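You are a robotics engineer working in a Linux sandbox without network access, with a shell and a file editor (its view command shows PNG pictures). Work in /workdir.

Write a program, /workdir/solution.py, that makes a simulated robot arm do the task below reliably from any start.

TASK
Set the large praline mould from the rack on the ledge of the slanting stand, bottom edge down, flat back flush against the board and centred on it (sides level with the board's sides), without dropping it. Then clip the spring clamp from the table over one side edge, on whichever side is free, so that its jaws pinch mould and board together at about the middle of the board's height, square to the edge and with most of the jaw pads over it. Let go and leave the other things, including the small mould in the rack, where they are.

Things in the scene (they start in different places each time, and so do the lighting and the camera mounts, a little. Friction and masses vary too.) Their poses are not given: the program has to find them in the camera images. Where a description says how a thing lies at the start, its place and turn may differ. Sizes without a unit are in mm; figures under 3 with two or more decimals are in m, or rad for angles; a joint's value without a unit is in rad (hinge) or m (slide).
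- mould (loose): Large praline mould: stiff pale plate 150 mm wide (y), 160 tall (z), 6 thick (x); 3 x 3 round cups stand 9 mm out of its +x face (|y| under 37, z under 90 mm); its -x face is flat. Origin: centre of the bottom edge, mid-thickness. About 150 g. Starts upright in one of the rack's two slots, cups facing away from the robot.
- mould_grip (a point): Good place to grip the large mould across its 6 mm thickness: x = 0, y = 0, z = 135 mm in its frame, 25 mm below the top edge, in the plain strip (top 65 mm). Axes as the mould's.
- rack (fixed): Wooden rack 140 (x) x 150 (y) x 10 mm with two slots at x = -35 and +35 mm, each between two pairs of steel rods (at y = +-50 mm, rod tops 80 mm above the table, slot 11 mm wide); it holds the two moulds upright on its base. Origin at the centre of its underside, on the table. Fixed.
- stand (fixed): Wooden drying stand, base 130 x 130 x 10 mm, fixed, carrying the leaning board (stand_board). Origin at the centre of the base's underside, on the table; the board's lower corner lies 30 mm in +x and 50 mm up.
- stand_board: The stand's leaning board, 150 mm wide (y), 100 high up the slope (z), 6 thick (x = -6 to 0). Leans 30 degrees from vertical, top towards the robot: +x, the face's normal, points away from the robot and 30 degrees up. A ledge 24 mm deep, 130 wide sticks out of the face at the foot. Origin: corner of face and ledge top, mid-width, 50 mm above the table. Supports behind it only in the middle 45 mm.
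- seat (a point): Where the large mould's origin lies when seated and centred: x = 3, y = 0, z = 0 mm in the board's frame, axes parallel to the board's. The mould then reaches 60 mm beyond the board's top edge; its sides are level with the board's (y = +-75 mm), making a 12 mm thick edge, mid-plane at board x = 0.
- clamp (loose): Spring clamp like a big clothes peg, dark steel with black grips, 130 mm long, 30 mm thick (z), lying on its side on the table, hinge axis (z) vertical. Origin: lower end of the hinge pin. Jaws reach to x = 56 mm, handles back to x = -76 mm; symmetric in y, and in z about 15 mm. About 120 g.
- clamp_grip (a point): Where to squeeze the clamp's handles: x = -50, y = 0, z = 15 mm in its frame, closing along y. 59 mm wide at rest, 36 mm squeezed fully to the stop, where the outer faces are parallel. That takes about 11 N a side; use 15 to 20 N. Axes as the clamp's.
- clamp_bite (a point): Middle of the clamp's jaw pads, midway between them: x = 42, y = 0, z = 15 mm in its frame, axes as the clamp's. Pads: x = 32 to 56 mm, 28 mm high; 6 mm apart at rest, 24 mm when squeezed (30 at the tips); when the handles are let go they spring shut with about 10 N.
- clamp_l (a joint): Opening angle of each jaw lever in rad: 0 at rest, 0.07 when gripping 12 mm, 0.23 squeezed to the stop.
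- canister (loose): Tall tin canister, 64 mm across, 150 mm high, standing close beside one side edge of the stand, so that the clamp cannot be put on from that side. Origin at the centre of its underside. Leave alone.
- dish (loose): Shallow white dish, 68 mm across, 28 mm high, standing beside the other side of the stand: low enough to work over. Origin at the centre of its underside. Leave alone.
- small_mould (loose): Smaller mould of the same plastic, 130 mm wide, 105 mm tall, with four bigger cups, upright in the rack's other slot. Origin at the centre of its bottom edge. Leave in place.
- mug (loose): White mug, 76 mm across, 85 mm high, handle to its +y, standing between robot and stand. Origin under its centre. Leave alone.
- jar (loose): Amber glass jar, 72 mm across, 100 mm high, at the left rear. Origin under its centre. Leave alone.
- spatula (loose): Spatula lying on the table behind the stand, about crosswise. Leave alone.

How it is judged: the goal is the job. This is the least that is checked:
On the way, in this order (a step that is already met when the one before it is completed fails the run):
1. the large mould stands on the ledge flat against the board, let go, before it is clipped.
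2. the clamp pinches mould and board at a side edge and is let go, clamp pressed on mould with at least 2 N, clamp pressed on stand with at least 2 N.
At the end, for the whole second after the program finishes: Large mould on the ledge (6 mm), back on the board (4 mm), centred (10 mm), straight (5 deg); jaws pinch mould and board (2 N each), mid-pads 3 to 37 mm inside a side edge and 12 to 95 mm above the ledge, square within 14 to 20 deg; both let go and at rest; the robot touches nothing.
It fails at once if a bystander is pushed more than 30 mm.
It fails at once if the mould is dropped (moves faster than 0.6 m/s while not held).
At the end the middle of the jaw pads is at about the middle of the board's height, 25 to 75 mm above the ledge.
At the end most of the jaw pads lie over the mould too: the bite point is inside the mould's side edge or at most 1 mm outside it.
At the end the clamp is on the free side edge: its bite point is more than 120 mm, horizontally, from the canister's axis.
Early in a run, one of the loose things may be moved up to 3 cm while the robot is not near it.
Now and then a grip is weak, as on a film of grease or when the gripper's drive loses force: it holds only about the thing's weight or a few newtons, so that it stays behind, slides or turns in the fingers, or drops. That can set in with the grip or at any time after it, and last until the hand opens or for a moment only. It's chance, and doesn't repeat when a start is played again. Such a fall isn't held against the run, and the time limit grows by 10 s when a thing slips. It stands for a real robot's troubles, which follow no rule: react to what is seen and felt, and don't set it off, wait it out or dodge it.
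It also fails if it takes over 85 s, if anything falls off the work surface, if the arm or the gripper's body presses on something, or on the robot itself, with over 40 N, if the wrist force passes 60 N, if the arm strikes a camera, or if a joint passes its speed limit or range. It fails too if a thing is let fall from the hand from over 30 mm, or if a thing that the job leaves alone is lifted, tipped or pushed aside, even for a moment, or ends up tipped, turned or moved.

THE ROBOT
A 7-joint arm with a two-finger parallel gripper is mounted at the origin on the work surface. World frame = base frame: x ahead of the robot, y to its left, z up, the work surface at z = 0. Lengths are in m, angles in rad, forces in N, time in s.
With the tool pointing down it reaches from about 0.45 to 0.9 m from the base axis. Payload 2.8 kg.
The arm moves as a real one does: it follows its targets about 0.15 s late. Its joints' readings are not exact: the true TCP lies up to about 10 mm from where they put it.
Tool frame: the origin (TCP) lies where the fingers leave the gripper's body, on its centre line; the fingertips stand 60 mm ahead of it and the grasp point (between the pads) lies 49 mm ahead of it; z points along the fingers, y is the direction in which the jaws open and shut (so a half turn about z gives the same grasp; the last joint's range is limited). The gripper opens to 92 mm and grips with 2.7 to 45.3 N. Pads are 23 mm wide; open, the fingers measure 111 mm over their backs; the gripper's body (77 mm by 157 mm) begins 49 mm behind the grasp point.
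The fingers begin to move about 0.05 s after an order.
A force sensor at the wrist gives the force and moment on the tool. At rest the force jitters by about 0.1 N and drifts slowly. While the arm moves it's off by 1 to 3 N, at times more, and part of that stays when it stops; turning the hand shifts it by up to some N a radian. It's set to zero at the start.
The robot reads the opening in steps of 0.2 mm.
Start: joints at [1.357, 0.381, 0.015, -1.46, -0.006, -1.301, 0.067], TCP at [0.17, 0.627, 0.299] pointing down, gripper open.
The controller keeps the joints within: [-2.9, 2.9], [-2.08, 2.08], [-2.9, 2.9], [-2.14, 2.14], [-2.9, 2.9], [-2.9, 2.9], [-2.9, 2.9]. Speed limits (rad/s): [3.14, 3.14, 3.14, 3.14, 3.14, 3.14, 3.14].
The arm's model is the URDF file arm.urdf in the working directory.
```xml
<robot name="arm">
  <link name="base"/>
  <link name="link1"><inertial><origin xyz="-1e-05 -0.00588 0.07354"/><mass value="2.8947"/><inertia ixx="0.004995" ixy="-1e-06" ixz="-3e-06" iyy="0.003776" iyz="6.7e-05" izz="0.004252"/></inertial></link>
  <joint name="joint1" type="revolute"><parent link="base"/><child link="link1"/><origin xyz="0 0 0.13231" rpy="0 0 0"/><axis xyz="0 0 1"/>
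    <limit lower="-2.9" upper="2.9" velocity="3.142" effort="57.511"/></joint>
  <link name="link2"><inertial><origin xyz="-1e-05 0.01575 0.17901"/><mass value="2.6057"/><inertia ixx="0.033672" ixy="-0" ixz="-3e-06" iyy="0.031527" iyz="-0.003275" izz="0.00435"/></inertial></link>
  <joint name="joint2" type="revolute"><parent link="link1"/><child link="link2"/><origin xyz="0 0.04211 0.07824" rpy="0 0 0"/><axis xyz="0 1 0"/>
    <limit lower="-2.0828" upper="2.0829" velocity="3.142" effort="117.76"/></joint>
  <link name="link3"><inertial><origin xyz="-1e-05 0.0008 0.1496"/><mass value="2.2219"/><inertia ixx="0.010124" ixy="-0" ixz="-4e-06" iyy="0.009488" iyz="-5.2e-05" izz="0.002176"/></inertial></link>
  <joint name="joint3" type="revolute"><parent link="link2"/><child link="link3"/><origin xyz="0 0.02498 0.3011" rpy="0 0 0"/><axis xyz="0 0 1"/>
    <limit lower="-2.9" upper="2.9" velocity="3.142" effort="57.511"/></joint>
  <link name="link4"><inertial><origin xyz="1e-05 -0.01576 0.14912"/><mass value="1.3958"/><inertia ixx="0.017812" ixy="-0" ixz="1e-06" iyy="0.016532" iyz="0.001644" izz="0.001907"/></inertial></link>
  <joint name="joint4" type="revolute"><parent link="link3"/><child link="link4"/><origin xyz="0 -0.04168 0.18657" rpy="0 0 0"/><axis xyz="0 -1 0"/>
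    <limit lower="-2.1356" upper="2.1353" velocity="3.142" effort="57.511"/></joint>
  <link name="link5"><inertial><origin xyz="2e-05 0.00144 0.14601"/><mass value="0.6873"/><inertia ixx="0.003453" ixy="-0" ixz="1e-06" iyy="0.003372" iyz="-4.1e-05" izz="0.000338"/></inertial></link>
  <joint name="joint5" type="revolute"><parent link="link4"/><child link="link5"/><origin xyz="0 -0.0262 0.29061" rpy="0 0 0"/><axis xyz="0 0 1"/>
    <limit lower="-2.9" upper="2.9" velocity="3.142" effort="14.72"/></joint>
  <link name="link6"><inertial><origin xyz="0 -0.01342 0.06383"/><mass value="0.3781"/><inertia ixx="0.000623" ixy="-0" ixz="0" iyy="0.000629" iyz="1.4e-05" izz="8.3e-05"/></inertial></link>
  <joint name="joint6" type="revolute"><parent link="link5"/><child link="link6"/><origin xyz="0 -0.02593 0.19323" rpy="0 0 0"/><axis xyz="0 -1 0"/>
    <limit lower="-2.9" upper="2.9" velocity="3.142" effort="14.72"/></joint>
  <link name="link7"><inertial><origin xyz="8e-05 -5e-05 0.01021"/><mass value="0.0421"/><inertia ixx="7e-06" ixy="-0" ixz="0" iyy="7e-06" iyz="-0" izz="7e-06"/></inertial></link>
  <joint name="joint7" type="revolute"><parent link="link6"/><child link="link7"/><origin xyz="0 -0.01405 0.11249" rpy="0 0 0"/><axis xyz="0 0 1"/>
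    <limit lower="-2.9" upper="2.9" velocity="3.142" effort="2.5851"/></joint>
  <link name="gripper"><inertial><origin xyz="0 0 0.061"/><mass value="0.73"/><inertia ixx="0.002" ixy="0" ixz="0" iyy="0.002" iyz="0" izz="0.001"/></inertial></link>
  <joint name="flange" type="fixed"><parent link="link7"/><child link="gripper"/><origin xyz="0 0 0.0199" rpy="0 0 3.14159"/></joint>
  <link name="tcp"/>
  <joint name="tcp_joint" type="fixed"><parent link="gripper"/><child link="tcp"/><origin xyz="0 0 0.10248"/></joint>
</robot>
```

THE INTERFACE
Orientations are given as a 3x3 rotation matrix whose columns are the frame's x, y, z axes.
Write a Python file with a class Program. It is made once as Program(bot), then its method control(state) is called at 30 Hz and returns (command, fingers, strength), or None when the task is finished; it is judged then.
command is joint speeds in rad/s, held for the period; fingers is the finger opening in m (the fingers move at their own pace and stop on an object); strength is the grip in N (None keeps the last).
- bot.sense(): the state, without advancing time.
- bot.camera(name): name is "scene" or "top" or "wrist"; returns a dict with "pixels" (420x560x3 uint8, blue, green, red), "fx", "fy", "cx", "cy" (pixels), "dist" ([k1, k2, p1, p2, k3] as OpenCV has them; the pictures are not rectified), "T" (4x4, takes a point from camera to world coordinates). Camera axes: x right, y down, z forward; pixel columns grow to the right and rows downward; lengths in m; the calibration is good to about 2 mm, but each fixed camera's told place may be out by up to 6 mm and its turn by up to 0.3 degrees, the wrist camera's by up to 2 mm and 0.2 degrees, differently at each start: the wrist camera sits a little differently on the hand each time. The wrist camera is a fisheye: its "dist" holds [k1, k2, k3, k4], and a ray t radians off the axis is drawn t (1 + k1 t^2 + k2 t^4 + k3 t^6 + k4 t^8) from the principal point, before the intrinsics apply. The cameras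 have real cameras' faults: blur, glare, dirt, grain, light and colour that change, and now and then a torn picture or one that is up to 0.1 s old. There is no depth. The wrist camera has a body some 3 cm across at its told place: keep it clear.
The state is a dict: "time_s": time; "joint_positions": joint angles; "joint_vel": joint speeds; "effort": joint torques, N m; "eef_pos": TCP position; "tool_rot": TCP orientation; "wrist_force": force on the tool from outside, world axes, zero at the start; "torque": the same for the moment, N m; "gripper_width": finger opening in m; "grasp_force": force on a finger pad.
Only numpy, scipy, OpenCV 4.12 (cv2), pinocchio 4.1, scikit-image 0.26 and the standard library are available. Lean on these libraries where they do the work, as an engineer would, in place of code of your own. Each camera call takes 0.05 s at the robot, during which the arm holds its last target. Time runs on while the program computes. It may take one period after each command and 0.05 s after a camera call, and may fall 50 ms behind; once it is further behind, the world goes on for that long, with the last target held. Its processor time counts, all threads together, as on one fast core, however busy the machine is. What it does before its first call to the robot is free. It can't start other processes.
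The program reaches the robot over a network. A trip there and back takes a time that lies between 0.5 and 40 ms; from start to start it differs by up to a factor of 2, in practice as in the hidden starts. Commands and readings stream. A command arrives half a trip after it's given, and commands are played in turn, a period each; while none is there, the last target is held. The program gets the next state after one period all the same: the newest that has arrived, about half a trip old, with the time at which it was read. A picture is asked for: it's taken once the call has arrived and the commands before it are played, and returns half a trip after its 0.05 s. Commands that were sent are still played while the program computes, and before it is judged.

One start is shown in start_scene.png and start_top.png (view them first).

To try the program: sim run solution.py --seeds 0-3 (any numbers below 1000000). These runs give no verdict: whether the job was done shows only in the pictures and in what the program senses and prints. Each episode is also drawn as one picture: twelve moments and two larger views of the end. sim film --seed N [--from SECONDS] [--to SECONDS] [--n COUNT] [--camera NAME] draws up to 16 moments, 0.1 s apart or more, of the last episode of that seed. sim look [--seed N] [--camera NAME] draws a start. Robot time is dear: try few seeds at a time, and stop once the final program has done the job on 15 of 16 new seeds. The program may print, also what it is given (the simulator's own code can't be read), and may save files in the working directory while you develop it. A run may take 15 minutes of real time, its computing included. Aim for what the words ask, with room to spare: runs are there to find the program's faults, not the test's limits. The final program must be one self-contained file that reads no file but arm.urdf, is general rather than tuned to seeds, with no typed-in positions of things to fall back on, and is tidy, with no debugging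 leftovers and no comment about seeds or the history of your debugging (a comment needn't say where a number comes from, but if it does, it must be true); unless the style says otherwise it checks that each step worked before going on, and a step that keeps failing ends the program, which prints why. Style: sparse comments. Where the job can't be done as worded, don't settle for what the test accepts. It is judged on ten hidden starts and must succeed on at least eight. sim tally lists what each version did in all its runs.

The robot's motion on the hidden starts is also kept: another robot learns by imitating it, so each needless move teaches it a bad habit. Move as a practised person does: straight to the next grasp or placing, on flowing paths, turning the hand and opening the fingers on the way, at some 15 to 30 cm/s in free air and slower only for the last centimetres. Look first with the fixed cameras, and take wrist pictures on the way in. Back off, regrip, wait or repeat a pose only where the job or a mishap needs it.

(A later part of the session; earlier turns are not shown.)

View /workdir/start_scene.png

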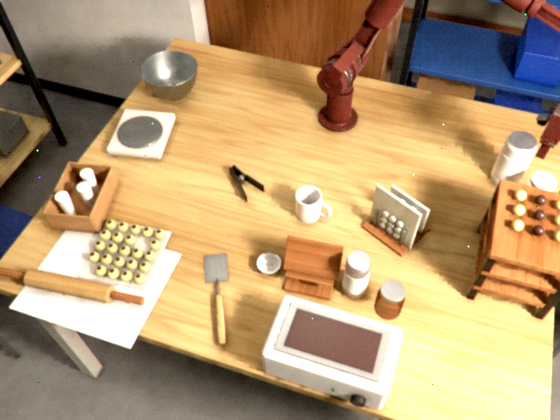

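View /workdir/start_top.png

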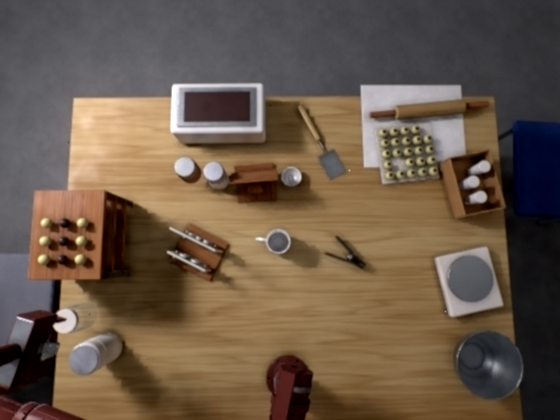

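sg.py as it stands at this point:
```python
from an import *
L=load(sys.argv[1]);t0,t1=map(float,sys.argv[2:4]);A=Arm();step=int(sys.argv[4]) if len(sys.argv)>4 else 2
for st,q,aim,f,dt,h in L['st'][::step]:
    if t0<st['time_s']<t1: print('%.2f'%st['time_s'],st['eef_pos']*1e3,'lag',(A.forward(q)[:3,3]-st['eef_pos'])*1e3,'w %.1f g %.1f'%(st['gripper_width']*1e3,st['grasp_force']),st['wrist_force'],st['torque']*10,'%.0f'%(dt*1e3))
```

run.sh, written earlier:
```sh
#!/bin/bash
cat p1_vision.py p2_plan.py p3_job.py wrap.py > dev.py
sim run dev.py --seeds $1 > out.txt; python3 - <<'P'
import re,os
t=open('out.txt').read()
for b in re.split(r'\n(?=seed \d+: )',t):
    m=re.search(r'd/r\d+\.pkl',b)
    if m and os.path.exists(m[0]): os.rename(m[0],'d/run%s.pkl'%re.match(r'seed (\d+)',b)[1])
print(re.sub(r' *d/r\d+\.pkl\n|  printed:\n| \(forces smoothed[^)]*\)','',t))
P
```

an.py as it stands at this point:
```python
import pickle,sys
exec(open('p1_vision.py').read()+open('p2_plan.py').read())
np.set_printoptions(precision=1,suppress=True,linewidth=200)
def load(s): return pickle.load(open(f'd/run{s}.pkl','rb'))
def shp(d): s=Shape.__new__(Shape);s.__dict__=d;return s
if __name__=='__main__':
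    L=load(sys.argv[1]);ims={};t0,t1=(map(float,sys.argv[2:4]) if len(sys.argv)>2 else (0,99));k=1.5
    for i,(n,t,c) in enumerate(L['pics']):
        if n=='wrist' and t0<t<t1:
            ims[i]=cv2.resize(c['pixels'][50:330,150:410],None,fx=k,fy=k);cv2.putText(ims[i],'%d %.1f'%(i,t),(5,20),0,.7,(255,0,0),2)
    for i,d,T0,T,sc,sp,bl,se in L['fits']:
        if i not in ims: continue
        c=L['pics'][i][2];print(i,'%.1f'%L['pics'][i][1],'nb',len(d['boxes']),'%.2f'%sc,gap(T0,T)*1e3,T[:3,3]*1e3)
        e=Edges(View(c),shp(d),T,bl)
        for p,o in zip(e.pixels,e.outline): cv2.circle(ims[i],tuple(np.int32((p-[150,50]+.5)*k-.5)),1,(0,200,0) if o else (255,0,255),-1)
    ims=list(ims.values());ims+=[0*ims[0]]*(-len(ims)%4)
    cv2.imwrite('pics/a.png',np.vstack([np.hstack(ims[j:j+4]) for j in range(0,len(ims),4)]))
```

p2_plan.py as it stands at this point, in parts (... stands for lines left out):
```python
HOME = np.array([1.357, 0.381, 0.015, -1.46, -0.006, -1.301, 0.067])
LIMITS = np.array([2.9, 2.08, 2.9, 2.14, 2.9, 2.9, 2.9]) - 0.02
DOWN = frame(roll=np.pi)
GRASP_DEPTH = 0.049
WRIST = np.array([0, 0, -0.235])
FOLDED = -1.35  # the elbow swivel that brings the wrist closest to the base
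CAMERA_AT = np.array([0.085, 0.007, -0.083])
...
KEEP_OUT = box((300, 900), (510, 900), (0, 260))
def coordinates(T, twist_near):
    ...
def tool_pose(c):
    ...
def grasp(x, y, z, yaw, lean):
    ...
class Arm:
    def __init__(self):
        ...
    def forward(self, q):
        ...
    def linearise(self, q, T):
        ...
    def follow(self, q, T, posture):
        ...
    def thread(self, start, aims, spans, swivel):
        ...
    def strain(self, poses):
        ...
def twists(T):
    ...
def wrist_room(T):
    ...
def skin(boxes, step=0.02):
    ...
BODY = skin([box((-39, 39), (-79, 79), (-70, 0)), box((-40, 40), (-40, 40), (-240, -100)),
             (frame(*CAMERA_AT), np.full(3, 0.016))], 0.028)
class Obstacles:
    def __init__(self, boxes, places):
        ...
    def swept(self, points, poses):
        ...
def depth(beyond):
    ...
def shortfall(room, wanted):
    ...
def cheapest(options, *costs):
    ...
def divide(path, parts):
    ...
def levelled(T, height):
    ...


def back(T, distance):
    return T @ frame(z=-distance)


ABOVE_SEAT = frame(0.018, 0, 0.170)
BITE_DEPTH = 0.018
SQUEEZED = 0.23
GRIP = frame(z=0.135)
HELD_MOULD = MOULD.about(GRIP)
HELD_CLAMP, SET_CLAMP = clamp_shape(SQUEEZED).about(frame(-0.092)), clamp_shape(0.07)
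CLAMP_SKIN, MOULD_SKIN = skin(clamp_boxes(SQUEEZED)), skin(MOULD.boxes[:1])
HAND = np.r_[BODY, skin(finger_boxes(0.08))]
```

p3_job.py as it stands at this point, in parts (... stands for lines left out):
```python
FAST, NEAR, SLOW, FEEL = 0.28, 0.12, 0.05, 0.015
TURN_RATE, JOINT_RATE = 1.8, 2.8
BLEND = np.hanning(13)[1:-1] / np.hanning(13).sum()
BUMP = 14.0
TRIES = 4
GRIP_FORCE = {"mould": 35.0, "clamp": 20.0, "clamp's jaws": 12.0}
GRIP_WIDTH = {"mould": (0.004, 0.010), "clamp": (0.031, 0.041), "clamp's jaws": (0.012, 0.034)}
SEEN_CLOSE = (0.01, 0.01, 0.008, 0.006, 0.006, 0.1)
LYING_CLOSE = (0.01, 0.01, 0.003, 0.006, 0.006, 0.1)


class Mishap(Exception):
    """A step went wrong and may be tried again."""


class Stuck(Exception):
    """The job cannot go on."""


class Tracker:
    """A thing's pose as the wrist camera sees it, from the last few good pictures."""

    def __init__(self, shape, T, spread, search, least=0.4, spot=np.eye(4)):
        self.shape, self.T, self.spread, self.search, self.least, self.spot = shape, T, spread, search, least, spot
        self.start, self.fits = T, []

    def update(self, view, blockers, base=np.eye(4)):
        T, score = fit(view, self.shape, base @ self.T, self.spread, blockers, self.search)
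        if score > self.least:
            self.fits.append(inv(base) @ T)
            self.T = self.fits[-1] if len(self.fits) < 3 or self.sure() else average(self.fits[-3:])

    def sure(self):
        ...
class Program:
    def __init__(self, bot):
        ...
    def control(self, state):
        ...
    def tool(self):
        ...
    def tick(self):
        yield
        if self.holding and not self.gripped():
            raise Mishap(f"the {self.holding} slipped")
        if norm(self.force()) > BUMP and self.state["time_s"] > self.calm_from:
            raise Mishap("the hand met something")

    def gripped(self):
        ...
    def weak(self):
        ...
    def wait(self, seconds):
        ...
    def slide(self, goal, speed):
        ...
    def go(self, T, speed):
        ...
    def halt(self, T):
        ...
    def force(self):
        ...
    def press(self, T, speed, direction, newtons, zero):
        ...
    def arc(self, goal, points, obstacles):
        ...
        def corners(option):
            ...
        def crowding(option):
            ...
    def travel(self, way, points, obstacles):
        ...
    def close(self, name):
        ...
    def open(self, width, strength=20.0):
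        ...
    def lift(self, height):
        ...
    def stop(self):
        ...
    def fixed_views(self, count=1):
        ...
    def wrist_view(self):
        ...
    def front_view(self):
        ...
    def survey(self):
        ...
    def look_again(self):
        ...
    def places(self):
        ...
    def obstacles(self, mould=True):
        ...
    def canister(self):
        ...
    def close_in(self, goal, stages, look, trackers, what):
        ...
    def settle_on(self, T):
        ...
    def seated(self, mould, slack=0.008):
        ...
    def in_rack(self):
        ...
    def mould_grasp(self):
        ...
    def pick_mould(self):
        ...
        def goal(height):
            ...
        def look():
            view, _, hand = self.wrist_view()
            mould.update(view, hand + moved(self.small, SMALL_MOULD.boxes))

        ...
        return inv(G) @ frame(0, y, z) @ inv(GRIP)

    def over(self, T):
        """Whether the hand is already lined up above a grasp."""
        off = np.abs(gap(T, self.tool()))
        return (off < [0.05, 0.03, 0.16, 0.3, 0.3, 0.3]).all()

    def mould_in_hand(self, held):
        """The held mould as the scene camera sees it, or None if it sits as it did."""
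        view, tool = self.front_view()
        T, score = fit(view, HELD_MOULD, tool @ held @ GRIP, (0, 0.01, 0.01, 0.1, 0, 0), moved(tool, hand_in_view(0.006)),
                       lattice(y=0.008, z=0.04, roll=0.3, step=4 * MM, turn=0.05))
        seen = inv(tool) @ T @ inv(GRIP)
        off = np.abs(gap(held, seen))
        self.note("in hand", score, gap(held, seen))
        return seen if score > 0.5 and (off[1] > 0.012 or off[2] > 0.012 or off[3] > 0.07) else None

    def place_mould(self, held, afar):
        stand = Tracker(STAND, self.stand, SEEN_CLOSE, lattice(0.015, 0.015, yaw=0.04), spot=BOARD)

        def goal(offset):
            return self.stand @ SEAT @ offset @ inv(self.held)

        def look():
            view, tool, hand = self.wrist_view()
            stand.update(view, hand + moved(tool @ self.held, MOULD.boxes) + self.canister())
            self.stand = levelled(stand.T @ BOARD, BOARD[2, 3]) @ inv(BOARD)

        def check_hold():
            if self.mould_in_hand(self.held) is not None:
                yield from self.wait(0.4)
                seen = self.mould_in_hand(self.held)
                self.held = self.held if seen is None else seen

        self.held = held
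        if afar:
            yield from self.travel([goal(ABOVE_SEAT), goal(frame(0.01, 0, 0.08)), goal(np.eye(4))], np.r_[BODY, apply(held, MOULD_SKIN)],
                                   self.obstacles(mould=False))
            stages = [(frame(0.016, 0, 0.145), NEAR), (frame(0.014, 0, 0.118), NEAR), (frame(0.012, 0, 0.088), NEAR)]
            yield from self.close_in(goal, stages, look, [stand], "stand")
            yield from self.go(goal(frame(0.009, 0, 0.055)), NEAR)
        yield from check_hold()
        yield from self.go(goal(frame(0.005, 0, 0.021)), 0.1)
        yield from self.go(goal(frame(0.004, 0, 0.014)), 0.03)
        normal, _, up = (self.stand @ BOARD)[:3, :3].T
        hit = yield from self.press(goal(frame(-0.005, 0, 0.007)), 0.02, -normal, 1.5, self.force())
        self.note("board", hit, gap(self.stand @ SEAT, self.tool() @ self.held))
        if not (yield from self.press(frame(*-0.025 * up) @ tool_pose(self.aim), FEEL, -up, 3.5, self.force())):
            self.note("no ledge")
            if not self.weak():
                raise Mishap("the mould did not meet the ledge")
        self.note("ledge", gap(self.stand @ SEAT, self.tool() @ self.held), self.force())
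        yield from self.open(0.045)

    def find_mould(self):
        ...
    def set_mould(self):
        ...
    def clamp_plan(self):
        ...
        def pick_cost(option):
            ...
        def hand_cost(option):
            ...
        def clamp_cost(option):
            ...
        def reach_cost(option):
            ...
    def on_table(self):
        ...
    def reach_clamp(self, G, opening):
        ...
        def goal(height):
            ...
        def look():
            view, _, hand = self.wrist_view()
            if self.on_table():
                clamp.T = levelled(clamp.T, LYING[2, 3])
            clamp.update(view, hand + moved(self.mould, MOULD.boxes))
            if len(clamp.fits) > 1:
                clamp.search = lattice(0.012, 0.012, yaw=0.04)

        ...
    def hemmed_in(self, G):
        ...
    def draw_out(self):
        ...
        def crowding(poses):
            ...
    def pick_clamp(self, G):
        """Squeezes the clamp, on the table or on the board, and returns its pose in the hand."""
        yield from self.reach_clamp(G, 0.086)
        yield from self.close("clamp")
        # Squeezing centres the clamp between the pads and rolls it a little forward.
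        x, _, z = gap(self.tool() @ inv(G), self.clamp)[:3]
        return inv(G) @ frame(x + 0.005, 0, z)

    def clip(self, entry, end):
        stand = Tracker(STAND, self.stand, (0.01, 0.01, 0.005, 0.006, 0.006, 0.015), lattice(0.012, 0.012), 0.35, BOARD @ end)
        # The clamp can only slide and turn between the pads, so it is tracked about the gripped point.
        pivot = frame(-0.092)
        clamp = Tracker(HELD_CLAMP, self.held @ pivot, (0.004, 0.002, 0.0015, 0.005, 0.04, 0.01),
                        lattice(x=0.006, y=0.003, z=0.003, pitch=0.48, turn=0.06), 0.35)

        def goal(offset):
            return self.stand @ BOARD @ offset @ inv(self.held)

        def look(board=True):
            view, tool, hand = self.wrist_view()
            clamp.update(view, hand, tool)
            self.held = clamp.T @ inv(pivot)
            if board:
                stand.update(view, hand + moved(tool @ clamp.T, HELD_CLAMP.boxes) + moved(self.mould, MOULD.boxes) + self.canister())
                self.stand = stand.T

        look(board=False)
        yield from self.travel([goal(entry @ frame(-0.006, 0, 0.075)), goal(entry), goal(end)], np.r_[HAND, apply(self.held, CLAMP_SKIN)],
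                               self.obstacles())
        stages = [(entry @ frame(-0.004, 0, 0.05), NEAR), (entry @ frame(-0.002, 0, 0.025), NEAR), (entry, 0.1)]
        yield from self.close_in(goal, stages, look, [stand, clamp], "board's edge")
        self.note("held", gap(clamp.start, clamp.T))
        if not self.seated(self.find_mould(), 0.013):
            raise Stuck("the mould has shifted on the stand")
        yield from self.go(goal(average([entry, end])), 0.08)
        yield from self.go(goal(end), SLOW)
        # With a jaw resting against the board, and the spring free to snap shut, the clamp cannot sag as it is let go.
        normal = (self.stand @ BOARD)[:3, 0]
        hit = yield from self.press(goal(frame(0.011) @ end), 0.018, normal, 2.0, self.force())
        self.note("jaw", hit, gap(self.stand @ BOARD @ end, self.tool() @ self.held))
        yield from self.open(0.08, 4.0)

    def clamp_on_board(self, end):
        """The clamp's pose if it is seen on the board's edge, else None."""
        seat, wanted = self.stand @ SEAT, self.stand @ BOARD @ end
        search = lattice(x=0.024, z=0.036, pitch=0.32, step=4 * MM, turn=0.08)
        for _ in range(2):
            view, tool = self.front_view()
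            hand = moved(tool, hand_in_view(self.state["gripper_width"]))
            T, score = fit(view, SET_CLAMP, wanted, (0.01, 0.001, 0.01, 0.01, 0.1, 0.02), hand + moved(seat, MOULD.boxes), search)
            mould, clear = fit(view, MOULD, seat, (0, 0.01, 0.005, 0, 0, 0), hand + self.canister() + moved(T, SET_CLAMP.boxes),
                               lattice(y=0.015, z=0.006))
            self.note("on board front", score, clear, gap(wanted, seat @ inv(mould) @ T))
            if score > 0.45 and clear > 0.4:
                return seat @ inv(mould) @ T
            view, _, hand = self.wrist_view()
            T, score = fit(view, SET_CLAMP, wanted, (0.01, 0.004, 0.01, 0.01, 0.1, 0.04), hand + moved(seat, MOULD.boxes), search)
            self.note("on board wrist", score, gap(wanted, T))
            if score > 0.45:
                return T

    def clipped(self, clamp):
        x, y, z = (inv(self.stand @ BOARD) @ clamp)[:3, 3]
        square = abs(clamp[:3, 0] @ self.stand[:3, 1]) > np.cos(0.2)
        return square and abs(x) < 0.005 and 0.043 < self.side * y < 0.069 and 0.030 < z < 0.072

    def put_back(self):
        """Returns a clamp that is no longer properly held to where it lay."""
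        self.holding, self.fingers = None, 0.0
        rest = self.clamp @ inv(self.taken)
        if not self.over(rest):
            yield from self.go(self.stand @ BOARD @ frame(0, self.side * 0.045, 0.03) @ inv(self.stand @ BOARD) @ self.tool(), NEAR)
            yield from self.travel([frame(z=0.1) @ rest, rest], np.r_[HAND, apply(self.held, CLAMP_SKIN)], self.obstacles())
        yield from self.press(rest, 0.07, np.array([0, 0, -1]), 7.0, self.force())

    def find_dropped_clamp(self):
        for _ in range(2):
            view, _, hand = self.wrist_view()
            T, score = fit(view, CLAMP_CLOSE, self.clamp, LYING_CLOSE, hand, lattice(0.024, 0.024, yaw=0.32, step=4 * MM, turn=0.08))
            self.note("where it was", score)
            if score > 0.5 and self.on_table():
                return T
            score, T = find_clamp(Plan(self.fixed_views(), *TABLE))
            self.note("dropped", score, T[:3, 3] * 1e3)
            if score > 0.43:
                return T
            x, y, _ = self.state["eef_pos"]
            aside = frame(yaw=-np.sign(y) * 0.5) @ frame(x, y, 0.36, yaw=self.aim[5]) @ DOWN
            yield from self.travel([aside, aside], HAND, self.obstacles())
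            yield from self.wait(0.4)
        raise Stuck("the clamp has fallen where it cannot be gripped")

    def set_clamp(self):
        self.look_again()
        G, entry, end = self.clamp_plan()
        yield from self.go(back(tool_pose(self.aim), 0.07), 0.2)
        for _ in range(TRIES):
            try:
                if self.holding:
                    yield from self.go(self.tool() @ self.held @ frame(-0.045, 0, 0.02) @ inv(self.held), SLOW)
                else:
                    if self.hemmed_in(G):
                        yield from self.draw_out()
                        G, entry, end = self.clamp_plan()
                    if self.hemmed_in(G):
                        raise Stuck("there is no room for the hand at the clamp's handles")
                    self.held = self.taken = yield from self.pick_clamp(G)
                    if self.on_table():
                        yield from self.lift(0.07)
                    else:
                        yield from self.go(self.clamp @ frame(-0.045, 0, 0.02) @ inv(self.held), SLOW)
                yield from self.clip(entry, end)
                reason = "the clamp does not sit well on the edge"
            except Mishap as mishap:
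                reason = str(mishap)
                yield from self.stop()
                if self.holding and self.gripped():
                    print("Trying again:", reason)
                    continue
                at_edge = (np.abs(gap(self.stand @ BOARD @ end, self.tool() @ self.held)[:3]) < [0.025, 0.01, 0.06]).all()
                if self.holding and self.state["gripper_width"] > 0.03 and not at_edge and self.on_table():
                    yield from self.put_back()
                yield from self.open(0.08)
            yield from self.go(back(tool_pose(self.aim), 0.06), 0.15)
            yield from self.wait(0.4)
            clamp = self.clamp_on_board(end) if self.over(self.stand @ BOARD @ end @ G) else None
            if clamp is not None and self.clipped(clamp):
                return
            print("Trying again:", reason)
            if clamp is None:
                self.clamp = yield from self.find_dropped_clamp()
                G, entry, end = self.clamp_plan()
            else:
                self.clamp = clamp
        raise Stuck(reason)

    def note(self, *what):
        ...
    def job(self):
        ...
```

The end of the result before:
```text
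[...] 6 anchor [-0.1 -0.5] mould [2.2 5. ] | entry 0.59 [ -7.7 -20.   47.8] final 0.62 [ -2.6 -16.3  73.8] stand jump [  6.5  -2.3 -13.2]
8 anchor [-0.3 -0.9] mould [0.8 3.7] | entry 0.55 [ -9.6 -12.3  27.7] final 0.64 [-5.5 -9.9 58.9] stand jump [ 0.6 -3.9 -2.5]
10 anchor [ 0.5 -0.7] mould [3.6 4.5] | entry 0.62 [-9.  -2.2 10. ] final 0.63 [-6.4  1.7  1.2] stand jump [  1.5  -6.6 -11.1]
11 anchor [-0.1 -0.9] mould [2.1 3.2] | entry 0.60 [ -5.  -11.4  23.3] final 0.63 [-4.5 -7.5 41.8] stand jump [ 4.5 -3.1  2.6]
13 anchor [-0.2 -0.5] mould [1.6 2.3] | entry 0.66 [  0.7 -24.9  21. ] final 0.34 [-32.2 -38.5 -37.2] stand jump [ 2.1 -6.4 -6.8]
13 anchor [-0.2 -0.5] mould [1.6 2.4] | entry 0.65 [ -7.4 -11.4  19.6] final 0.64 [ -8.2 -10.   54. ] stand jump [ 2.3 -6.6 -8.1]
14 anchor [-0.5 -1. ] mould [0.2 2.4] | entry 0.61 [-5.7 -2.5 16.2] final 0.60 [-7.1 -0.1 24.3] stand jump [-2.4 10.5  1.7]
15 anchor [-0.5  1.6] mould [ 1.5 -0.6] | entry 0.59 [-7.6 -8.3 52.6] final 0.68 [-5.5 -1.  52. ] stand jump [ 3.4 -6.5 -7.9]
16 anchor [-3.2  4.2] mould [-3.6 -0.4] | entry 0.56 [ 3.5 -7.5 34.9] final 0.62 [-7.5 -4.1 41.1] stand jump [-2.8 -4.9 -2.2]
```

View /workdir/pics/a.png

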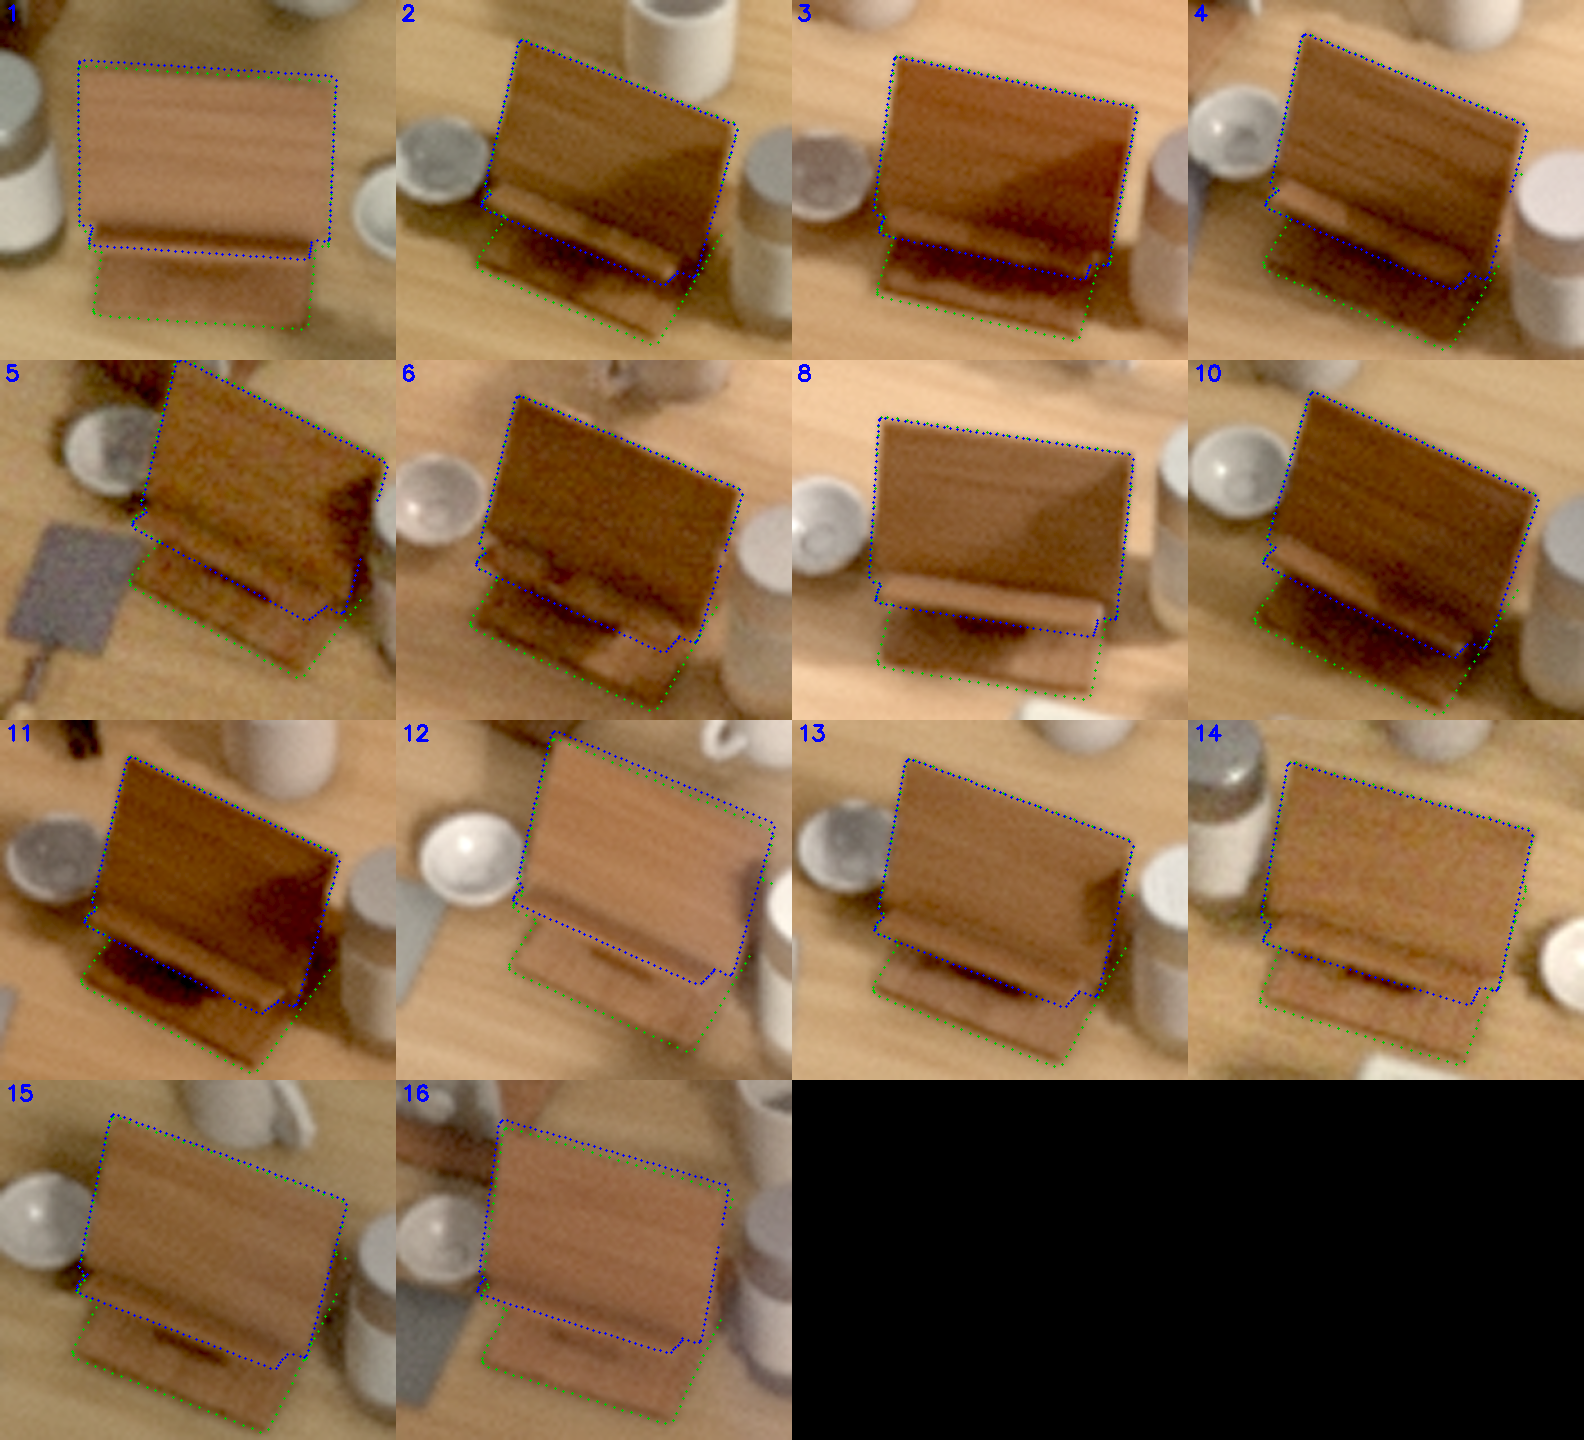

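```bash
cd /workdir; export OMP_NUM_THREADS=1; cp p3_job.py p3_old.py; python3 - <<'E'
def edit(fn,pairs):
    s=open(fn).read()
    for a,b in pairs:
        if isinstance(a,tuple):
            i=s.index(a[0]);j=s.index(a[1],i);s=s[:i]+b+s[j:]
        else:
            assert s.count(a)==1,(a,s.count(a))
            s=s.replace(a,b)
    open(fn,'w').write(s)
edit('p2_plan.py',[('BITE_DEPTH = 0.018','BITE_DEPTH = 0.017'),
('GRIP = frame(z=0.135)\n','GRIP, HANDLES = frame(z=0.135), frame(-0.092)\n'),
('.about(frame(-0.092))','.about(HANDLES)')])
edit('p3_job.py',[
('''class Stuck(''','''class Slip(Mishap):
    """The thing in the hand is no longer firmly held."""


class Stuck('''),
('self.start, self.fits = T, []','self.fits, self.misses = [], 0'),
('''        if score > self.least:
''','''        self.misses = 0 if score > self.least else self.misses + 1
        if not self.misses:
'''),
('''            raise Mishap(f"the {self.holding} slipped")
''','''            raise Slip(f"the {self.holding} slipped")
        if self.holding == "clamp" and self.weak():
            raise Slip("the grip on the clamp is weak")
'''),
(('    def mould_in_hand(','    def place_mould('),'''    def mould_in_hand(self):
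        """The nudge from where the held mould should be to where the scene camera sees it; zero if it is not seen."""
        view, tool = self.front_view()
        expected = tool @ self.held @ GRIP
        T, score = fit(view, HELD_MOULD, expected, (0, 0.01, 0.01, 0.1, 0, 0), moved(tool, hand_in_view(0.006)),
                       lattice(y=0.008, z=0.04, roll=0.3, step=4 * MM, turn=0.05))
        self.note("in hand", score, gap(expected @ inv(GRIP), T @ inv(GRIP)))
        return gap(expected @ inv(GRIP), T @ inv(GRIP)) * (score > 0.5)

    def line_up_mould(self):
        """The scene camera is the better judge of sideways, and shows if the mould has moved in the fingers."""
        def slipped(off):
            return (np.abs(off[1:4]) > [0.012, 0.012, 0.07]).any()

        off = self.mould_in_hand()
        if slipped(off):
            yield from self.wait(0.4)
            off = self.mould_in_hand()
        if slipped(off):
            self.held = self.held @ nudge(off)
        else:
            self.stand, self.held = self.stand @ frame(y=-0.8 * off[1]), self.held @ frame(z=0.6 * off[2])

'''),
(('        def check_hold():','        self.held = held\n'),''),
('yield from check_hold()','yield from self.line_up_mould()'),
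('goal(frame(0.005, 0, 0.021)), 0.1','goal(frame(0.005, 0, 0.024)), 0.1'),
('goal(frame(0.004, 0, 0.014)), 0.03','goal(frame(0.004, 0, 0.017)), 0.03'),
('goal(frame(-0.005, 0, 0.007))','goal(frame(-0.005, 0, 0.010))'),
('frame(*-0.025 * up)','frame(*-0.028 * up)'),
('''        pivot = frame(-0.092)
        clamp = Tracker(HELD_CLAMP, self.held @ pivot,''','''        clamp = Tracker(HELD_CLAMP, self.held @ HANDLES,'''),
('''            self.held = clamp.T @ inv(pivot)
''','''            self.held = clamp.T @ inv(HANDLES)
            if clamp.misses > 2 or (clamp.sure() and abs(gap(self.taken, self.held)[4]) > 0.2):
                raise Slip("the clamp has turned in the fingers")
'''),
('''        self.note("held", gap(clamp.start, clamp.T))
        if not self.seated(self.find_mould(), 0.013):
            raise Stuck("the mould has shifted on the stand")
''','''        self.note("held", gap(self.taken, self.held))
        self.line_up_clamp()
'''),
('''        hit = yield from self.press(goal(frame(0.011) @ end), 0.018, normal, 2.0, self.force())
''','''        if not (yield from self.press(goal(frame(0.014) @ end), 0.018, normal, 2.0, self.force())):
            raise Mishap("the jaw did not meet the board")
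'''),
('self.note("jaw", hit, ','self.note("jaw", '),
('''    def clip(self''','''    def mould_from_front(self, view, blockers):
        """The seated mould's shift from the seat in a scene picture, and its score."""
        seat = self.stand @ SEAT
        T, score = fit(view, MOULD, seat, (0, 0.01, 0.005, 0, 0, 0), blockers + self.canister(), lattice(y=0.021, z=0.006))
        return T @ inv(seat), score

    def line_up_clamp(self):
        """Corrects the depth and height of the bite from one scene picture of both the clamp and the mould."""
        view, tool = self.front_view()
        hand, expected = moved(tool, hand_in_view(self.state["gripper_width"])), tool @ self.held @ HANDLES
        shift, clear = self.mould_from_front(view, hand + moved(expected, HELD_CLAMP.boxes))
        T, score = fit(view, HELD_CLAMP, expected, (0.01, 0.001, 0.01, 0, 0.03, 0), hand + moved(self.mould, MOULD.boxes),
                       lattice(x=0.024, z=0.021))
        if clear < 0.4 and not self.seated(self.find_mould(), 0.013):
            raise Stuck("the mould has shifted on the stand")
        self.note("line up", score, clear, gap(expected, inv(shift) @ T))
        if score > 0.45 and clear > 0.4:
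            axes = (self.stand @ BOARD)[:3, :3]
            off = (inv(shift) @ T - expected)[:3, 3] @ axes
            self.stand = frame(*axes @ (off * [0, -0.85, -0.6])) @ self.stand

    def clip(self'''),
(('            mould, clear = fit(view, MOULD, seat','            view, _, hand'),'''            shift, clear = self.mould_from_front(view, hand + moved(T, SET_CLAMP.boxes))
            self.note("on board front", score, clear, gap(wanted, inv(shift) @ T))
            if score > 0.45 and clear > 0.4:
                return inv(shift) @ T
'''),
('< 0.069 and','< 0.070 and'),
(('    def put_back(','    def find_dropped_clamp'),'''    def back_out(self, entry, end):
        """Takes the held clamp off the edge the way it came, or else just up."""
        off = gap(self.stand @ BOARD @ end, self.tool() @ self.held)
        astride = (np.abs(off[:3]) < [0.04, 0.025, 0.12]).all()
        yield from self.go(self.stand @ BOARD @ entry @ inv(self.held) if astride else frame(z=0.03) @ self.tool(), 0.08)

    def put_back(self, entry, end):
        """Lays a slipping clamp where it lay. It may hang jaws down, so the hand sweeps down about the jaws' tips."""
        self.holding = None
        rest, tip, down = self.lay @ inv(self.taken), self.lay @ frame(0.014, 0, -0.015), np.array([0, 0, -1])
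        pads = apply(inv(tip) @ rest, np.array([0, 0, GRASP_DEPTH]))

        def swung(angle, extra):
            return frame(*tip[:3, :3] @ (apply(frame(pitch=angle), pads - [extra, 0, 0]) - pads)) @ rest

        if not self.over(rest) or self.state["eef_pos"][2] > rest[2, 3] + 0.08:
            hanging = inv(rest) @ self.lay @ HANDLES @ frame(pitch=np.pi / 2) @ inv(HANDLES)
            yield from self.back_out(entry, end)
            yield from self.travel([swung(np.pi / 2, 0.025), rest],
                                   np.r_[HAND, apply(self.held, CLAMP_SKIN), apply(hanging, CLAMP_SKIN)], self.obstacles())
            yield from self.wait(0.4)
            yield from self.press(swung(np.pi / 2, -0.006), 0.025, down, 1.5, self.force())
            extra = tool_pose(self.aim)[2, 3] - swung(np.pi / 2, 0)[2, 3]
            self.strength = 12.0
            self.note("laying", extra)
            for angle in np.linspace(1.35, 0.15, 7):
                yield from self.go(swung(angle, extra), 0.08)
        yield from self.press(frame(z=-0.002) @ rest, 0.05, down, 7.0, self.force())

'''),
('''                    yield from self.go(self.tool() @ self.held @ frame(-0.045, 0, 0.02) @ inv(self.held), SLOW)
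''','''                    yield from self.back_out(entry, end)
'''),
('''                    if self.on_table():
                        yield from self.lift(0.07)
                    else:
                        yield from self.go(self.clamp @ frame(-0.045, 0, 0.02) @ inv(self.held), SLOW)
''','''                    if self.on_table():
                        self.lay = self.clamp
                        yield from self.lift(0.07)
                    else:
                        yield from self.back_out(entry, end)
'''),
('''                if self.holding and self.gripped():
                    print("Trying''','''                if self.holding and not isinstance(mishap, Slip):
                    print("Trying'''),
('[0.025, 0.01, 0.06]','[0.018, 0.012, 0.04]'),
('''not at_edge and self.on_table():
                    yield from self.put_back()''','''not at_edge:
                    yield from self.put_back(entry, end)'''),
])
E
sed -i "s/^CASES=.*/CASES={36940:[('clamp',2.0,99,None,8)],38410:[('clamp',4.2,99,None,8)]}/" wrap4.py; python3 mock.py 0 1 2 4 16; ./run.sh 4,12,13 wrap4.py
```

```text
Done: the mould is clipped to the board.
 0 t 16.6 err 0.0@5.9 vmax 1.7 acc 8 q4 -2.07 q7 2.20 q6 -0.46 hand 24@4.8 held 45@15.7 cpu 7 
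Done: the mould is clipped to the board.
 1 t 19.2 err 0.0@10.8 vmax 1.7 acc 8 q4 -2.05 q7 2.78 q6 -0.37 hand 23@5.6 held 45@18.3 cpu 22 
Done: the mould is clipped to the board.
 2 t 23.8 err 0.1@7.3 vmax 2.2 acc 38 q4 -2.09 q7 2.88 q6 -0.89 hand 13@22.2 held 25@21.0 cpu 664 [  0.65 -92.     4.9    0.65  52.    82.     0.06]
Done: the mould is clipped to the board.
 4 t 23.5 err 0.0@19.3 vmax 1.9 acc 9 q4 -2.07 q7 2.26 q6 -0.42 hand 13@22.7 held 4@22.1 cpu 98 [  0.95 -92.     6.6    0.1   52.   187.     0.  ]
[ 0.    0.39 -0.92] [37.34 71.26]
Done: the mould is clipped to the board.
16 t 19.5 err 0.0@10.5 vmax 1.1 acc 5 q4 -2.05 q7 2.54 q6 -0.49 hand 4@18.1 held 23@16.8 cpu 331 [  1.18 -92.     1.     0.    52.    82.     0.12]
seed 4: ran (29.7 s, 1.27 s of it while the program computed)
  peaks: {'wrist_N': 10.84, 'joint_speed': 0.59}
    0.0 survey 0.549 0.666 0.463 0.6027146
    0.0 mould grasp [ 0. -0. -1.] 0.064 0.095
    0.0 travel 1 0.275
    7.5 travel 1 0.059
    9.4 in hand 0.71 [  0.    3.1   5.7 -29.8  -0.   -0. ]
    10.5 board True [ 4.1 -0.2 16.7  0.4 -2.2  4. ]
    11.7 ledge [ 4.4  0.1  3.5  0.5 -1.8  3.8] [-1.3  0.2  2.3]
    11.9 on stand 0.683 [  0.    0.7   4.6 -12.6  -0.   -0. ]
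    11.9 small 0.767 [-0.  -1.8  0.  -0.  -0.  34. ] [ 7.3 10.5]
    11.9 again 0.661 [11.7 15.3 -0.  -0.  -0.  -3.4]
    11.9 plan 8.279 [-0.092, 0.0, 0.003, 0.0, 0.35] 0.064 0.199 0.0
    12.6 travel 1 0.135
    17.8 plan 1.205 [-0.092, 0.0, 0.002, 0.0, 0.1] 0.052 0.187 0.0
    17.8 travel 1 0.395
    20.9 travel 1 0.095
    23.9 unsure board's edge
    24.2 held [  1.2   0.7   2.   -8.4 -27.1   8.6]
    24.2 line up 0.587 0.673 [-15.3   0.1  -0.5   0.   14.5   0. ]
    27.2 jaw [ 0.4 -5.5 -0.3  2.7 -0.6  5.9]
    28.2 on board front 0.628 0.707 [  0.9   0.1  -6.3  -3.1  37.9 -12.1]
    28.2 on stand 0.681 [  0.   -1.4   5.4 -14.8   0.   -0. ]
    Done: the mould is clipped to the board.
seed 12: ran (37.12 s, 1.05 s of it while the program computed)
  peaks: {'wrist_N': 15.18, 'joint_speed': 0.35}
    0.0 survey 0.493 0.714 0.496 0.5146593
    0.0 mould grasp [ 0. -0. -1.] 0.042 0.077
    0.0 travel 1 0.097
    7.1 travel 1 0.059
    9.1 in hand 0.739 [  0.    2.4  -1.5 -12.4  -0.    0. ]
    10.4 board True [-0.5  0.8 12.4  1.1 -3.1  5.7]
    11.4 ledge [-0.4  1.2  1.8  1.4 -2.3  5.6] [-1.2 -0.2  2.2]
    11.6 on stand 0.751 [  0.    0.2  -1.1 -16.4  -0.    0. ]
    11.6 small 0.661 [-0.4 -1.4  0.  -0.   0.   5.8] [8.3 6.8]
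    11.6 again 0.613 [ 1.8 16.9 -0.  -0.  -0.   5.1]
    11.6 plan 0.0 [-0.092, 0.0, 0.002, 0.0, 0.2] 0.052 0.082 0.0
    12.3 travel 1 0.052
    16.2 travel 1 0.12
    17.8 INJECT clamp 2.0 99 None 8
    19.0 travel 1 0.057
    22.3 laying 0.009
    Trying again: the grip on the clamp is weak
    26.2 where it was 0.531
    26.2 plan 0.051 [-0.092, 0.0, 0.002, 0.0, 0.1] 0.052 0.082 0.0
    28.7 travel 1 0.083
    32.8 held [  1.8  -1.2   3.8 -16.4 -50.7 -10.4]
    32.8 line up 0.633 0.74 [ 7.   0.1  7.3  0.  41.  -0. ]
    34.6 jaw [ 0.3 -7.  -0.3  3.2  0.   5.5]
    35.6 on board front 0.649 0.767 [ -9.    0.2  -6.4  -5.2  64.9 -23.2]
    35.6 on stand 0.752 [  0.    0.4  -0.2 -14.2  -0.   -0. ]
    Done: the mould is clipped to the board.
seed 13: ran (41.31 s, 0.97 s of it while the program computed)
  peaks: {'wrist_N': 17.23, 'joint_speed': 0.61}
    0.0 survey 0.662 0.695 0.466 0.5081308
    0.0 mould grasp [ 0. -0. -1.] 0.054 0.087
    0.0 travel 1 0.187
    7.7 travel 1 0.059
    10.3 in hand 0.807 [ 0.   0.6 -0.4 -9.5 -0.   0. ]
    11.7 board True [-1.9  0.9 11.7  1.3 -2.5  4.6]
    12.6 ledge [-1.9  0.9  2.1  1.3 -1.7  4.2] [0.  0.2 0.6]
    12.8 on stand 0.781 [ 0.   2.   1.   4.1 -0.   0. ]
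    12.8 small 0.719 [-0.3 -0.   0.  -0.  -0.  24.2] [6.3 6.8]
    12.8 again 0.551 [ 21.2 -18.2  -0.   -0.   -0.   -8.6]
    12.8 plan 0.0 [-0.092, 0.0, 0.002, 0.0, 0.2] 0.052 0.082 0.0
    13.5 travel 1 0.055
    17.8 travel 1 0.165
    21.5 INJECT clamp 4.2 99 None 8
    21.9 travel 1 0.06
    26.7 laying -0.001
    Trying again: the grip on the clamp is weak
    30.3 where it was 0.532
    30.3 plan 0.0 [-0.092, 0.0, 0.002, 0.0, 0.2] 0.052 0.082 0.0
    32.7 travel 1 0.135
    37.0 held [ -0.9   1.4   1.4  -6.9 -17.4  29.9]
    37.0 line up 0.649 0.756 [-9.1  0.1  0.1  0.  12.2 -0. ]
    38.9 jaw [ 1.6 -6.2 -0.3  3.2 -2.4  4.4]
    39.8 on board front 0.637 0.79 [  0.4   0.1  -2.9  -3.2  -0.5 -14.3]
    39.8 on stand 0.77 [ 0.   2.   2.3  3.7 -0.   0. ]
    Done: the mould is clipped to the board.
seed 4 drawn, picture: /workdir/pics/film_84_4.png
seed 12 drawn, picture: /workdir/pics/film_84_12.png
seed 13 drawn, picture: /workdir/pics/film_84_13.png
3 run
```

```bash
cd /workdir; export OMP_NUM_THREADS=1; python3 sg.py 12 32.2 35 2 | cut -c1-110; python3 an.py 12 31 36 | grep 'nb 4'; python3 - <<'E'
from an import *
L=load(12);ims=[]
for n,t,c in L['pics']:
    if n=='scene' and t>30.5: 
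        p=np.int32(View(c).project(apply(L['stand']@BOARD,np.array([0,-.07,.09]))))
        im=cv2.resize(c['pixels'][p[1]-50:p[1]+50,p[0]-60:p[0]+55],None,fx=4.5,fy=4.5,interpolation=cv2.INTER_CUBIC);cv2.putText(im,'%.1f'%t,(5,20),0,.7,(255,0,0),2);ims.append(im)
cv2.imwrite('pics/c.png',np.hstack(ims))
E
```

View /workdir/pics/c.png

```text
32.23 [ 508.5 -205.9  274.3] lag [  3.8  -0.5 -48.5] w 35.8 g 19.7 [-1.  -1.5 -1. ] [ 0.1  4.3 -0.1] 0
32.36 [ 511.4 -205.   242.3] lag [  4.4  -1.7 -25.9] w 35.8 g 19.7 [-0.6 -0.4 -2.8] [0.5 4.7 0.3] 0
32.42 [ 512.5 -205.6  233.6] lag [  7.   -1.9 -24.6] w 35.8 g 19.7 [-1.1  0.3 -0.8] [0.2 4.3 0.1] 0
32.49 [ 515.  -206.2  225.9] lag [  7.7  -3.3 -23.5] w 35.8 g 19.7 [-0.3 -1.2 -1.7] [ 0.   4.  -0.1] 27
32.62 [ 519.2 -206.6  211.6] lag [  6.2  -5.6 -15.4] w 35.8 g 19.7 [-0.9  0.6 -1. ] [ 0.   4.3 -0.1] 0
32.69 [ 520.6 -207.3  206.4] lag [  7.6  -7.4 -16.2] w 35.8 g 19.7 [-0.6  1.  -0.5] [0.2 4.4 0.1] 0
32.76 [ 522.6 -209.   200.9] lag [  9.   -6.9 -16.5] w 35.8 g 19.7 [-1.3  0.5 -1.4] [0.1 4.  0.3] 0
32.95 [ 527.6 -217.4  187.1] lag [ 7.8  1.3 -8.2] w 35.8 g 19.7 [-0.8 -0.3 -1.4] [-0.9  4.1 -0.1] 0
33.02 [ 529.2 -217.5  185.3] lag [  9.9   2.2 -11.4] w 35.8 g 19.7 [-1.1 -0.3 -0.6] [-0.4  4.3  0.4] 0
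33.08 [ 532.  -217.2  182.4] lag [ 10.5   3.7 -12.6] w 35.8 g 19.7 [-1.1 -0.8 -0.6] [-0.6  4.   0.3] 0
33.15 [ 535.5 -216.3  178.1] lag [  9.8   5.6 -11.7] w 35.8 g 19.7 [-0.1  0.1 -0.8] [-0.5  3.9  0.1] 0
33.22 [ 538.9 -215.2  173.7] lag [  8.9   7.7 -10.1] w 35.8 g 19.7 [-0.4 -0.4 -1. ] [-0.7  4.   0.3] 0
33.28 [ 542.1 -213.2  169.7] lag [ 8.2  9.2 -9. ] w 35.8 g 19.7 [-0.6  0.2 -0.8] [-0.8  3.8 -0.1] 1
33.35 [ 545.1 -210.4  166.3] lag [ 7.5  9.6 -8.1] w 35.8 g 19.7 [-0.7  0.4 -1.4] [-0.5  4.  -0.1] 0
33.42 [ 548.2 -207.2  163.5] lag [ 6.3  9.4 -7.6] w 35.8 g 19.7 [-1.1  0.2 -0.3] [-0.5  4.2  0.1] 0
33.48 [ 551.2 -203.9  161.2] lag [ 4.8  8.9 -7.1] w 35.8 g 19.7 [-0.8  0.3 -1.6] [-0.4  3.9  0.2] 0
33.55 [ 554.  -200.7  159.2] lag [ 3.2  8.3 -6.8] w 35.8 g 19.7 [-0.5 -0.2 -1.5] [-0.6  3.7  0.1] 0
33.62 [ 556.4 -197.3  157.5] lag [ 2.1  7.5 -6.7] w 35.8 g 19.7 [-0.3 -0.  -1.7] [-0.6  3.6  0. ] 0
33.68 [ 557.9 -193.8  155.3] lag [ 1.9  6.6 -6.1] w 35.8 g 19.7 [-0.4  0.5 -0.8] [-0.5  3.9  0.1] 0
33.75 [ 559.1 -190.6  153.2] lag [ 2.   6.  -5.7] w 35.8 g 19.7 [ 0.3  0.2 -0.8] [-0.6  4.  -0.1] 1
33.82 [ 560.3 -187.5  151.3] lag [ 2.1  5.4 -5.3] w 35.8 g 19.7 [ 0.  -0.3 -0.8] [-0.5  4.1  0.1] 0
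33.88 [ 561.4 -184.7  149.4] lag [ 2.2  4.7 -4.6] w 35.8 g 19.7 [ 0.4 -0.3 -1. ] [-0.3  4.   0.2] 0
33.95 [ 562.4 -182.5  147.7] lag [ 2.4  3.8 -3.4] w 35.8 g 19.7 [-0.6 -0.3 -1.1] [-0.5  3.9  0.2] 0
34.02 [ 563.3 -180.6  146.2] lag [ 2.5  2.2 -1.8] w 35.8 g 19.7 [-0.3 -0.3 -1.1] [-0.4  4.1  0.3] 0
34.08 [ 564.3 -179.1  145.2] lag [ 2.6  0.7 -0.2] w 35.8 g 19.7 [ 0.   0.  -1.2] [-0.4  3.8  0.2] 0
34.15 [ 564.8 -178.1  144.4] lag [ 3.2 -0.4  1.3] w 35.8 g 19.7 [-0.2  0.5 -1. ] [-0.5  3.8 -0. ] 0
34.22 [ 564.9 -177.7  143.7] lag [ 4.1 -0.9  2.6] w 35.8 g 19.7 [-0.6  0.2 -1.1] [-0.4  4.1  0.1] 0
34.28 [ 565.7 -177.8  143.9] lag [ 4.4 -1.   3. ] w 35.8 g 19.7 [-0.6  0.1 -1.1] [-0.5  4.   0.1] 0
34.35 [ 567.2 -178.   144.8] lag [ 3.9 -0.8  2.7] w 35.8 g 19.7 [-0.5  0.3 -1.1] [-0.6  3.7  0.1] 0
34.42 [ 568.6 -178.1  145.8] lag [ 3.5 -0.9  2.4] w 35.8 g 19.7 [-1.  -0.2 -1.4] [-0.5  3.6  0.2] 0
34.48 [ 569.9 -178.3  146.6] lag [ 3.2 -0.8  2.1] w 35.8 g 19.7 [-0.2 -0.3 -0.9] [-0.3  4.1  0.5] 0
34.55 [ 570.4 -178.4  146.8] lag [ 3.8 -0.9  2.5] w 35.8 g 19.7 [-1.7  0.8 -1.8] [0.5 6.3 2. ] 0
34.62 [ 571.1 -178.6  147.1] lag [-0.4  0.1 -0.3] w 35.8 g 19.8 [-2.4  0.2 -1.8] [-0.4  7.5  2.3] 1
34.68 [ 572.9 -178.6  148.3] lag [-2.2 -0.  -1.4] w 54.9 g 1.9 [-0.7 -0.3 -1.1] [-0.3  4.3  0.5] 0
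34.75 [ 573.1 -178.4  148.3] lag [-2.4 -0.2 -1.5] w 64.9 g 0.6 [-0.6  0.8 -0.4] [1.7 4.6 0.5] 0
34.82 [ 573.4 -178.2  148.4] lag [-2.8 -0.4 -1.3] w 76.0 g 0.1 [-0.1  0.4  0.1] [0.7 3.2 0.3] 0
34.88 [ 573.5 -178.5  148.6] lag [-3.9 -0.   0.3] w 79.1 g 0.0 [-0.1 -0.3  0.2] [0.  2.6 0.1] 0
34.95 [ 573.  -178.5  148.2] lag [-5.9  0.   5. ] w 79.9 g 0.0 [-0.1 -0.4  0.5] [0.2 2.7 0.2] 0
26 32.2 nb 4 0.50 [-8.  -3.9  4.  -2.3 -0.9 16.1] [603.8 -19.6   3.5]
27 32.5 nb 4 0.49 [ 0.7  0.   1.3 -0.7  0.6  1.8] [604.5 -19.6   4.8]
28 32.8 nb 4 0.37 [-0.1  1.7  1.3 -2.1  3.4  1. ] [604.6 -18.    6.1]
```

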